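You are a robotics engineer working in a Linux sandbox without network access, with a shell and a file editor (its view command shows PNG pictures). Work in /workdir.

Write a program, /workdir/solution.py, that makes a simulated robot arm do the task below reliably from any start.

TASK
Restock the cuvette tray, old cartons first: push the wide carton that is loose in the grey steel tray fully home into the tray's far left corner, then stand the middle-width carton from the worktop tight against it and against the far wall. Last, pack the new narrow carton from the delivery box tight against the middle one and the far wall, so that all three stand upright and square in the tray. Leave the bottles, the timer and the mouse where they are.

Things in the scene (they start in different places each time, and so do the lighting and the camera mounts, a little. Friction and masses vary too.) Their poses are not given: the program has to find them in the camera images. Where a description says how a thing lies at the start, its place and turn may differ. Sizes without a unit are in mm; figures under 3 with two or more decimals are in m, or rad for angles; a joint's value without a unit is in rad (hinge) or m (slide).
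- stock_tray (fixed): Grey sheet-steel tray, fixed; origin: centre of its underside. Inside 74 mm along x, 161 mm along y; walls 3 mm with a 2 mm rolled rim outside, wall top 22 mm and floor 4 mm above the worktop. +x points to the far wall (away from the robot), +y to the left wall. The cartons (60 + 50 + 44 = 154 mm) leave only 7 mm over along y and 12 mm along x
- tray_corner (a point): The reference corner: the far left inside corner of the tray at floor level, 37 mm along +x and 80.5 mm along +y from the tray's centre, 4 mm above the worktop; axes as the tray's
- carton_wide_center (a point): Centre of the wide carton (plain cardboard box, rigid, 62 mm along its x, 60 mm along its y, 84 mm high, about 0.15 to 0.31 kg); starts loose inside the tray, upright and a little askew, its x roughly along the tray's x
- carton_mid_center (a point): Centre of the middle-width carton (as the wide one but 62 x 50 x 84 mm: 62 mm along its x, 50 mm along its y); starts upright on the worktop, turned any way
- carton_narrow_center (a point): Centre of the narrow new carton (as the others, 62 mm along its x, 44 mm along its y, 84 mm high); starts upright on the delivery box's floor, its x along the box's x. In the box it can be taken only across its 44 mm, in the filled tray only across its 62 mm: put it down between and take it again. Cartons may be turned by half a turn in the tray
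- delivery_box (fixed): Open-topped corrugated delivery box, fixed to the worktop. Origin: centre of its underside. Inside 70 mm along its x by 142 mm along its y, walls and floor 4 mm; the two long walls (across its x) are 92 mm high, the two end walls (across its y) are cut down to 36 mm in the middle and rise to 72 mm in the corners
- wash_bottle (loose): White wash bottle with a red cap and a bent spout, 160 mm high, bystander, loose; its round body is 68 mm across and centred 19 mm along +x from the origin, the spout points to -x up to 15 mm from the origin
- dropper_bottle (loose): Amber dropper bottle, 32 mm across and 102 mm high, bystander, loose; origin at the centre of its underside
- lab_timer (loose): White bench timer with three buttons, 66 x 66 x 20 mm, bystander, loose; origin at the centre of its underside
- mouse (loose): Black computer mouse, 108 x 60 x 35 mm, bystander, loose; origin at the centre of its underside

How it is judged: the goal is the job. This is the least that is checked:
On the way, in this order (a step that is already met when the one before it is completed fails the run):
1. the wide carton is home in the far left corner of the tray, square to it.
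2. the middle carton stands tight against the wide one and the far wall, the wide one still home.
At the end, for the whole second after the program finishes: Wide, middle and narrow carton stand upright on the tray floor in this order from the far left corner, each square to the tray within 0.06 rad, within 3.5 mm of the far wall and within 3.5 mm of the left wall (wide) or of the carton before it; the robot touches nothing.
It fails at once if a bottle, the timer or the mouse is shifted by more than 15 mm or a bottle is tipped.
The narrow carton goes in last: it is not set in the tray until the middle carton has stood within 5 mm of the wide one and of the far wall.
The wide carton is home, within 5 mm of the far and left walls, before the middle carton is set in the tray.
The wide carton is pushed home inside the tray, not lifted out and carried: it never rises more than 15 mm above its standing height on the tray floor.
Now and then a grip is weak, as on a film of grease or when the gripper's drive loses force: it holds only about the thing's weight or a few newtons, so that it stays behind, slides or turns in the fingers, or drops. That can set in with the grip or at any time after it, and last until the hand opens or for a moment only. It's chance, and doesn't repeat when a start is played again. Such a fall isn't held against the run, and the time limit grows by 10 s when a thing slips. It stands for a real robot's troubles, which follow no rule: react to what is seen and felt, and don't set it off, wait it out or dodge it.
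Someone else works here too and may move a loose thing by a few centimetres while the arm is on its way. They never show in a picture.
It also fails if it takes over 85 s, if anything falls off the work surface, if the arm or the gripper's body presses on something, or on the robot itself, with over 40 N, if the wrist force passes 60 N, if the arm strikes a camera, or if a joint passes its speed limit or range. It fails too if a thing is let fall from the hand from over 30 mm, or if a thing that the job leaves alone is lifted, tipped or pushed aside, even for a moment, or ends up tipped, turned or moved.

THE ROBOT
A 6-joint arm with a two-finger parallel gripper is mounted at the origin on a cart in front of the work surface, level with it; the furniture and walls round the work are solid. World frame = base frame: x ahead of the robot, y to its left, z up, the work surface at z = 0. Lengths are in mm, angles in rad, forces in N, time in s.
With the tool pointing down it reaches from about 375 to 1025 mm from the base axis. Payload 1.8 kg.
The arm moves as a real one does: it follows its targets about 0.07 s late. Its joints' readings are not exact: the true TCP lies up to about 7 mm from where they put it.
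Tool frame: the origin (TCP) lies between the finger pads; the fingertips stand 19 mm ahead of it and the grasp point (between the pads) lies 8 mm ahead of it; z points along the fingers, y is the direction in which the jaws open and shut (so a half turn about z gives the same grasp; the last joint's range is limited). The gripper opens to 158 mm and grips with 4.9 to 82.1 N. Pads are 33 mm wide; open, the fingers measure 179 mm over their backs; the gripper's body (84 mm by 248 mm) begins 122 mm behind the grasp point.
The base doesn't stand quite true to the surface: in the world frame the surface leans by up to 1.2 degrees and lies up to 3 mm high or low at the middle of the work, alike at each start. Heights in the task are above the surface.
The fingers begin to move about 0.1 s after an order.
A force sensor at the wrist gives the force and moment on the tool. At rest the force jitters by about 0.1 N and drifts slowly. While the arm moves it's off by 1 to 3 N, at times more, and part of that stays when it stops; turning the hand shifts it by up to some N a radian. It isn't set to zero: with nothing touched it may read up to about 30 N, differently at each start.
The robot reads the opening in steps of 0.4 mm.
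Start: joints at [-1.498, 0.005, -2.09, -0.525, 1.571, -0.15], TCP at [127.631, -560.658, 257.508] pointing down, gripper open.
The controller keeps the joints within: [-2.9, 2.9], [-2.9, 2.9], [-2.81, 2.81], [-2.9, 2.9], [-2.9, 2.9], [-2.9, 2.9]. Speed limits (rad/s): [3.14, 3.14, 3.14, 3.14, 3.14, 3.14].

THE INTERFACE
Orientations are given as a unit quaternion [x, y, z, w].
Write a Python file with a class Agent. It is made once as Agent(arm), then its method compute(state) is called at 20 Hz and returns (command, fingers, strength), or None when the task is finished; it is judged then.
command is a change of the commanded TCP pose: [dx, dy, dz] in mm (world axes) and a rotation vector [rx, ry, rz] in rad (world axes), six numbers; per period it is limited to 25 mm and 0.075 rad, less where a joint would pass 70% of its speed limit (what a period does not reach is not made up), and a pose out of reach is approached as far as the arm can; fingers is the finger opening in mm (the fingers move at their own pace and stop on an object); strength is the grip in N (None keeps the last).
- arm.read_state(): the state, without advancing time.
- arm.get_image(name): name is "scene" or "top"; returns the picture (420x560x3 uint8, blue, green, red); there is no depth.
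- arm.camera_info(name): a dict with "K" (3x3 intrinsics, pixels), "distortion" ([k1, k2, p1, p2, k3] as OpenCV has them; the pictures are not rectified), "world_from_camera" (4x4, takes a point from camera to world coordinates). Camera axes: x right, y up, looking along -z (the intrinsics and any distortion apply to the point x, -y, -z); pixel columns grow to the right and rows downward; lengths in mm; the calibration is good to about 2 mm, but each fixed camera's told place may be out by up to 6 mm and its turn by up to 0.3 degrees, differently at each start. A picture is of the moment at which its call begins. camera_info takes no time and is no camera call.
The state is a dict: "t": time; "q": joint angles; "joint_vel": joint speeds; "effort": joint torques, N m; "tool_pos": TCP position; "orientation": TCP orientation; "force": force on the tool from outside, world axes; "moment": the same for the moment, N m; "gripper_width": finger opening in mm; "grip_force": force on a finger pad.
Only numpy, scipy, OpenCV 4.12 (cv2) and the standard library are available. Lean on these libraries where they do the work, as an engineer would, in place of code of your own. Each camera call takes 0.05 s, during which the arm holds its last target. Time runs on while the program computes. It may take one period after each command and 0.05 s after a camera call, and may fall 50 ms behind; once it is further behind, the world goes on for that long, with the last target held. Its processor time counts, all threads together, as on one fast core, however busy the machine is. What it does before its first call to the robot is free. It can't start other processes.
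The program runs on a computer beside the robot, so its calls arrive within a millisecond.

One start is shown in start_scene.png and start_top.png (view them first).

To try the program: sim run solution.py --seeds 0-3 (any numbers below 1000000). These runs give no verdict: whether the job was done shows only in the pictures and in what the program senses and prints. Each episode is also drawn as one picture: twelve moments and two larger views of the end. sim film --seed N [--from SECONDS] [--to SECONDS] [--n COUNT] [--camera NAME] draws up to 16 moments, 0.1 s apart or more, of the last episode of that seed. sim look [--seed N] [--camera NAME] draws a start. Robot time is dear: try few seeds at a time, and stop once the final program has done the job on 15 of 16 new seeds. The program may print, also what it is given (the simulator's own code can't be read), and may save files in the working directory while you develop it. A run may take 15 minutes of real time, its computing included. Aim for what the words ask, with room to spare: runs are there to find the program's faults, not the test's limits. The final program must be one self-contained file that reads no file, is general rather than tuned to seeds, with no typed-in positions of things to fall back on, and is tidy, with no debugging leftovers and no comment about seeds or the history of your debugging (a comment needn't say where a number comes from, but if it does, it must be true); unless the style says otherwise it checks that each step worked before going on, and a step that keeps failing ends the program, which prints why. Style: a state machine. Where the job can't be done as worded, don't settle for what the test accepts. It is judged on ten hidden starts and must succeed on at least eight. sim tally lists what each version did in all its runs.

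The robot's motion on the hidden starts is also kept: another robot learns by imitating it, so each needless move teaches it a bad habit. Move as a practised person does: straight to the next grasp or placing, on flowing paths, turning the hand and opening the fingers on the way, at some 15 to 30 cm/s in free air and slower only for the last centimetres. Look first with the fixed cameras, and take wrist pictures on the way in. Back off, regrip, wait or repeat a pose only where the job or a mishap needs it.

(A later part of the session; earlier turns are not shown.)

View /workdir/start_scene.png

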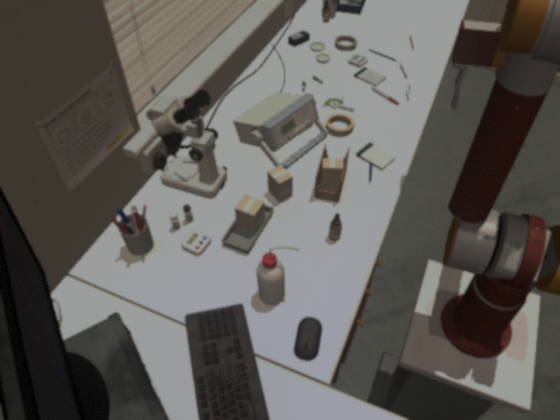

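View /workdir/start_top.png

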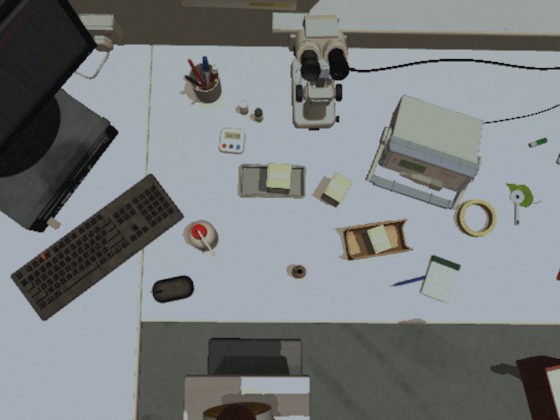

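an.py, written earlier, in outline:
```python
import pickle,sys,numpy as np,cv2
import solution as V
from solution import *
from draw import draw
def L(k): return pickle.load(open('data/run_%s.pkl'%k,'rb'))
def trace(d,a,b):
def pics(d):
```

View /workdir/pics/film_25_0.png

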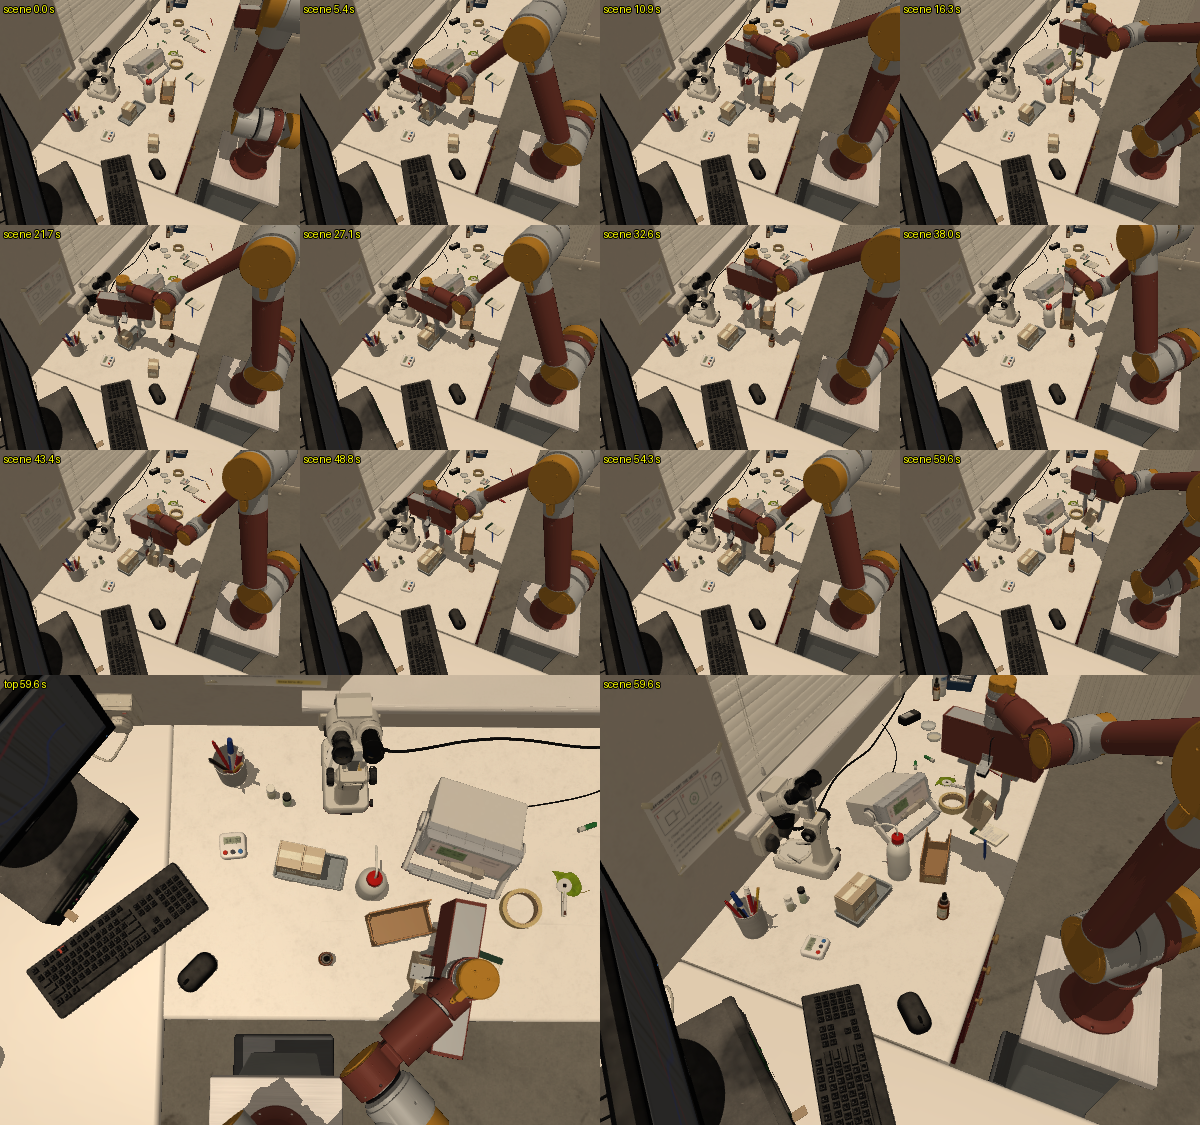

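```bash
cd /workdir; cat > t9.py <<'E'
from an import *
np.set_printoptions(precision=2)
for k in sys.argv[1:]:
    d=L(k); tray=Block(*d['things']['tray']); print(k,tray.xy,tray.yaw)
    for t,ids,bl,r in d['fits']:
        b=Block(*bl[0])
        if b.look=='carton' and r[1]>.42 and tray.covers(b.xy) and abs(wrap(b.yaw-tray.yaw))<.3: print('  %.1f'%t,b.size,tray.local(b.xy),'%.3f q%.2f'%(wrap(b.yaw-tray.yaw),r[1]))
E
python3 t9.py 415608 391984; python3 an.py 391984 t 19.6 21.6; python3 an.py 391984 t 17.6 18.6; python3 -c "
from an import *
d=L(391984);P=pics(d);T={n:Block(*x) for n,x in d['things'].items()}
ids=[i for t,i,b,r in d['fits'] if 22<t<24][0]
bs=[T['tray'],T['wide'],T['middle']]
cv2.imwrite('z.png',cv2.vconcat([cv2.hconcat([draw(V,P[i],b,[[]]*3,T['tray'].pose[:3,3]+(0,0,30),(45,38),9) for i in ids]) for b in ([],bs)]))"
```

View /workdir/z.png

```text
415608 [659.79 -82.36] -0.1944738658244023
  0.0 (62.0, 60.0, 84.0) [ 1.87 24.48] 0.055 q0.53
  0.0 (62.0, 60.0, 84.0) [ 1.94 24.72] 0.069 q0.53
  3.6 (62.0, 60.0, 84.0) [ 0.57 23.93] 0.054 q0.54
  9.9 (62.0, 60.0, 84.0) [ 5.74 27.28] -0.001 q0.54
  9.9 (62.0, 60.0, 84.0) [ 5.66 27.23] -0.026 q0.54
  11.5 (62.0, 60.0, 84.0) [ 5.82 27.37] 0.003 q0.57
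  16.4 (62.0, 60.0, 84.0) [ 4.97 44.22] 0.003 q0.51
  16.4 (62.0, 60.0, 84.0) [ 4.95 43.78] -0.032 q0.50
  18.0 (62.0, 60.0, 84.0) [ 4.82 44.35] 0.002 q0.52
  23.1 (62.0, 60.0, 84.0) [ 5.6  52.17] 0.003 q0.46
  31.5 (62.0, 50.0, 84.0) [ 5.65 -2.49] -0.002 q0.51
  31.5 (62.0, 50.0, 84.0) [ 5.7  -3.11] -0.028 q0.49
  33.1 (62.0, 50.0, 84.0) [ 5.68 -2.41] -0.011 q0.47
  33.2 (62.0, 60.0, 84.0) [ 5.66 52.71] -0.001 q0.49
  37.0 (62.0, 60.0, 84.0) [ 5.51 52.85] -0.000 q0.50
  37.0 (62.0, 50.0, 84.0) [ 4.5  -2.46] 0.003 q0.52
  53.1 (62.0, 60.0, 84.0) [ 5.55 52.76] 0.001 q0.53
391984 [627.25  41.71] -0.08340724448165346
  0.0 (62.0, 60.0, 84.0) [ -4.36 -16.  ] -0.115 q0.59
  3.7 (62.0, 60.0, 84.0) [ -2.71 -16.04] -0.111 q0.54
  6.9 (62.0, 60.0, 84.0) [ 3.56 25.32] -0.051 q0.56
  7.3 (62.0, 60.0, 84.0) [ 3.64 25.39] -0.051 q0.56
  9.9 (62.0, 60.0, 84.0) [ 3.84 41.32] 0.016 q0.57
  9.9 (62.0, 60.0, 84.0) [ 3.87 41.2 ] 0.013 q0.57
  10.3 (62.0, 60.0, 84.0) [ 3.86 41.37] 0.016 q0.57
  12.7 (62.0, 60.0, 84.0) [ 4.94 42.  ] 0.007 q0.57
  12.7 (62.0, 60.0, 84.0) [ 4.93 41.78] 0.018 q0.56
  17.0 (62.0, 60.0, 84.0) [ 4.61 50.46] 0.004 q0.58
  23.6 (62.0, 60.0, 84.0) [ 4.63 51.02] 0.012 q0.60
  23.6 (62.0, 50.0, 84.0) [ 4.66 -4.94] 0.010 q0.61
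  37.3 (62.0, 44.0, 84.0) [-12.35 -51.64] -0.011 q0.44
  39.2 (62.0, 60.0, 84.0) [ 4.57 51.24] 0.002 q0.61
  45.8 (62.0, 60.0, 84.0) [ 4.35 51.23] -0.007 q0.61
  45.8 (62.0, 50.0, 84.0) [ 4.06 -4.33] -0.000 q0.55
  51.6 (62.0, 60.0, 84.0) [ 4.39 51.22] -0.008 q0.61
  51.6 (62.0, 50.0, 84.0) [ 4.02 -4.38] -0.003 q0.54
  57.4 (62.0, 60.0, 84.0) [ 4.39 51.26] -0.007 q0.61
  57.4 (62.0, 50.0, 84.0) [ 4.06 -4.36] -0.001 q0.54
19.64 [619.1  22.9  98.8] [ -8.3 -17.3   5.6] [0. 0. 0.] [0. 0. 0.] w61.9 g27.8 cpu0 
19.69 [619.7  28.5  95.2] [ -7.2 -17.5   4.6] [-0.  -0.4  0.1] [-1. -1.  0.] w61.9 g27.8 cpu0 
19.74 [620.1  32.2  91.3] [ -6.8 -14.9   4.4] [-0.7 -1.8  0.4] [5. 9. 1.] w61.9 g27.8 cpu0 
19.79 [620.3  33.9  87.5] [ -5.8 -10.    5.2] [-0.1  0.8  1.2] [16. 16.  1.] w61.9 g27.9 cpu0 
19.84 [620.4  34.2  83.5] [-3.8 -4.6  6.7] [-0.3  1.3  1.8] [35.  8.  0.] w61.9 g27.8 cpu0 
19.89 [620.4  34.2  80. ] [-2.2 -1.8  7.3] [-0.4  1.   1.5] [28.  6.  1.] w61.9 g27.9 cpu0 
19.94 [620.4  34.2  77.1] [-1.4 -1.2  6.6] [ 0.1 -1.1  0.7] [17.  8.  0.] w61.9 g27.9 cpu0 
19.99 [620.4  34.2  74.8] [-1.  -1.4  5.3] [-0.6 -2.1  1.2] [ 7. 12. -0.] w61.9 g27.9 cpu0 
20.04 [620.4  34.2  73. ] [-0.4 -1.4  4.2] [-0.9 -1.8  1.3] [ 7. 13.  1.] w61.9 g27.9 cpu0 
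20.09 [620.4  34.2  71.8] [ 0.4 -1.2  3.4] [-1.4 -1.9  1.5] [11.  9.  1.] w61.9 g27.9 cpu0 
20.14 [620.4  34.2  71.2] [ 1.  -1.1  2.6] [-0.8 -1.5  1.1] [ 9. 10.  1.] w61.9 g27.8 cpu0 
20.19 [622.3  33.4  73.4] [-0.6  0.  -0.6] [-7.  -0.2 14. ] [ 45. 252.   1.] w61.9 g27.9 cpu1 ['touched down, +2.8 mm from where it was expected', 'push_home']
20.24 [622.8  33.4  74. ] [-1.2  0.1 -1.2] [-8.7 -0.9 14.8] [ 22. 288.  -6.] w61.9 g27.9 cpu0 
20.29 [623.4  33.3  74.6] [-1.7  0.1 -1.8] [-10.1  -0.7  14.3] [ 39. 324.  -3.] w61.9 g27.9 cpu0 
20.34 [622.6  34.   75.2] [-0.8 -0.5 -2.4] [-11.1  -0.7  14.4] [ 37. 366.  -5.] w61.9 g27.9 cpu0 ['touched the far wall, -3.5 mm from where it was expected']
20.39 [621.7  34.7  75.8] [ 0.1 -1.2 -3.1] [-10.5  -0.7  13.3] [ 29. 348.  -5.] w61.9 g27.9 cpu0 
20.44 [620.9  35.3  76.4] [ 0.9 -1.9 -3.6] [-7.9 -1.1  9.9] [ 23. 251.  -8.] w61.9 g27.9 cpu0 
20.49 [621.   35.9  76.4] [ 0.7 -2.4 -3.5] [-3.1 -2.2  1.7] [-23.  91.  -4.] w61.9 g27.8 cpu0 
20.54 [621.2  36.5  76.4] [ 0.5 -2.2 -2.9] [-2.6 -1.1  0.9] [ 6. 76. -5.] w61.9 g27.8 cpu0 
20.59 [621.3  37.1  76.4] [ 0.4 -2.2 -2.1] [-3.  -1.7  1.4] [-16.  83.  -6.] w61.9 g27.8 cpu0 
20.64 [621.8  37.7  76.4] [-0.1 -2.5 -1.9] [-1.5 -2.8  0.2] [-36.  35.  -7.] w61.9 g27.8 cpu0 
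20.69 [622.4  38.2  76.4] [-0.8 -2.9 -1.7] [-1.1 -3.7  0.1] [-48.  22.  -6.] w61.9 g27.8 cpu0 
20.74 [623.1  38.8  76.4] [-1.4 -3.3 -1.4] [-0.7 -4.4  0.7] [-78.  10.  -9.] w61.9 g27.8 cpu0 
20.79 [623.6  39.3  76.4] [-2.2 -3.8 -1.4] [-1.4 -5.3  1.4] [-107.   14.  -12.] w61.9 g27.8 cpu0 
20.84 [624.2  39.9  76.4] [-2.6 -4.3 -1.4] [-1.5 -6.1  1.3] [-133.   24.  -13.] w61.9 g27.8 cpu0 
20.89 [624.3  40.5  76.4] [-2.3 -4.7 -1.1] [-3.5 -6.9  2.2] [-158.   93.  -18.] w61.9 g27.8 cpu0 
20.94 [624.   41.1  76.6] [-2.  -5.3 -1.3] [-5.  -8.   3.4] [-182.  145.  -19.] w61.9 g27.8 cpu0 
20.99 [623.7  41.7  76.8] [-1.7 -5.8 -1.4] [-5.2 -9.   3.2] [-199.  139.  -17.] w61.9 g27.8 cpu0 
21.04 [623.4  42.3  77.1] [-1.3 -6.4 -1.6] [-5.5 -9.8  3.9] [-223.  140.  -17.] w61.9 g27.8 cpu0 
21.09 [623.1  43.   77.4] [-1.  -6.9 -1.8] [ -5.4 -10.4   3.8] [-241.  145.  -16.] w61.9 g27.8 cpu1 
21.14 [622.8  43.6  77.6] [-0.7 -7.4 -1.7] [ -5.1 -10.7   3.3] [-253.  142.  -14.] w61.9 g27.8 cpu0 
21.19 [622.3  42.7  77.7] [-0.2 -6.1 -1.2] [ -4.8 -10.8   3. ] [-269.  140.   -3.] w61.9 g27.9 cpu1 ['touched its left-hand stop, -1.7 mm from where it was expected']
21.24 [621.9  41.9  77.7] [ 0.1 -4.8 -0.9] [ -4.5 -10.9   2.7] [-280.  140.    0.] w61.9 g27.9 cpu0 
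21.29 [621.4  41.   77.7] [ 0.5 -3.7 -0.7] [-4.5 -9.7  0.8] [-258.  137.    2.] w61.9 g28.0 cpu0 
21.34 [621.   40.1  77.7] [ 0.8 -2.6 -0.5] [-4.3 -8.7  1. ] [-250.  140.    7.] w61.9 g28.0 cpu0 
21.39 [621.   40.1  77.7] [ 0.8 -2.4 -0.3] [-3.2 -8.4  0.3] [-248.  114.    5.] w61.9 g28.0 cpu0 
21.44 [621.   40.1  77.7] [ 0.6 -2.3 -0.1] [-2.7 -9.1 -0.8] [-238.   75.   -6.] w61.9 g28.0 cpu0 
21.49 [621.   40.1  77.7] [ 0.6 -2.3  0. ] [-2.9 -8.7 -0.5] [-242.   74.   -7.] w61.9 g28.0 cpu0 
21.54 [621.   40.1  78. ] [2.4 4.4 0.8] [-0.5  0.4  2.9] [33.  5. -1.] w68.4 g0.0 cpu1 ['reach']
21.59 [621.   40.1  79.1] [2.8 6.4 0.7] [-1.   4.9  4.7] [87.  9.  1.] w77.0 g0.0 cpu1 
17.64 [ 492.6 -107.9   85.6] [ 2.5  0.2 21.9] [0. 0. 0.] [0. 0. 0.] w97.9 g0.0 cpu0 
17.69 [ 492.6 -107.9   78.9] [ 2.8  0.3 21.1] [ 1.   0.7 -1.5] [ 4. -6. -1.] w97.9 g0.0 cpu0 
17.74 [ 492.6 -107.9   73.2] [ 2.9  0.2 19.3] [ 2.7  1.4 -2. ] [ 7. -7.  1.] w97.9 g0.0 cpu0 
17.79 [ 492.6 -107.9   69.3] [ 2.7 -0.2 15.9] [ 1.4  1.4 -1.8] [-1. -6.  0.] w97.9 g0.0 cpu0 
17.84 [ 492.6 -107.9   67.1] [ 2.3  0.  11.6] [ 1.1 -0.  -2.1] [ 4. -6.  0.] w97.9 g0.0 cpu0 ['grip']
17.89 [ 492.6 -107.9   66.2] [1.9 0.1 7.6] [ 1.8 -0.2 -2.5] [ 5. -6. -1.] w97.9 g0.0 cpu0 
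17.94 [ 492.6 -107.9   66. ] [ 1.8 -0.   4.7] [ 1.5 -0.1 -1.5] [ 2. -4. -0.] w97.9 g0.0 cpu0 
17.99 [ 492.6 -107.9   66. ] [1.9 0.1 3.3] [ 2.1  0.7 -0.9] [ 6. -8.  1.] w91.4 g0.0 cpu0 
18.04 [ 492.6 -107.9   66. ] [ 2.  -0.1  2.8] [1.8 1.1 0.2] [ 4. -5.  1.] w79.6 g0.0 cpu0 
18.09 [ 492.6 -107.9   66. ] [ 2.  -0.3  2.7] [0.5 4.4 5. ] [ 34. 101.   2.] w65.5 g2.9 cpu0 
18.14 [ 492.6 -107.9   66. ] [ 1.9 -0.6  2.7] [0.1 1.  3.4] [13. 52. -2.] w61.9 g27.9 cpu0 
18.19 [ 492.6 -107.9   66. ] [ 1.8 -0.6  2.7] [-0.9  1.5  6.4] [16. 81. -3.] w61.9 g27.9 cpu0 
18.24 [ 492.6 -107.9   66.3] [ 1.9 -0.6  2.3] [-2.9  2.3 10.4] [ 41. 139.  -2.] w61.9 g27.9 cpu2 ['carry']
18.29 [ 492.6 -107.9   67.4] [ 1.8 -0.6  1.2] [-3.1  2.3 10.9] [ 41. 148.  -3.] w61.9 g27.9 cpu0 
18.34 [ 492.6 -107.9   69.8] [ 1.9 -0.6 -1.2] [-3.1  2.3 11.2] [ 47. 152.  -2.] w61.9 g27.9 cpu0 
18.39 [ 492.6 -107.9   74. ] [ 1.9 -0.6 -5.3] [-1.5  1.8  8.1] [ 25. 106.  -3.] w61.9 g27.9 cpu0 
18.44 [ 492.6 -107.9   79.7] [  1.1  -0.1 -11. ] [ 3.9  0.2 -2.6] [  4. -31.   1.] w61.9 g27.8 cpu0 
18.49 [ 492.6 -107.9   86.5] [ -1.9   0.9 -16.6] [ 1.8 -1.1 -4. ] [-6.  6.  1.] w61.9 g27.9 cpu0 
18.54 [ 492.6 -107.9   93.9] [ -3.7   2.4 -20.1] [ 2.6  1.2 -5.1] [15. -4.  2.] w61.9 g27.9 cpu1 
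18.59 [ 492.6 -107.9  101.4] [ -4.4   2.4 -21.4] [ 2.1  0.8 -3.4] [ 3. -0.  2.] w61.9 g27.9 cpu0
```

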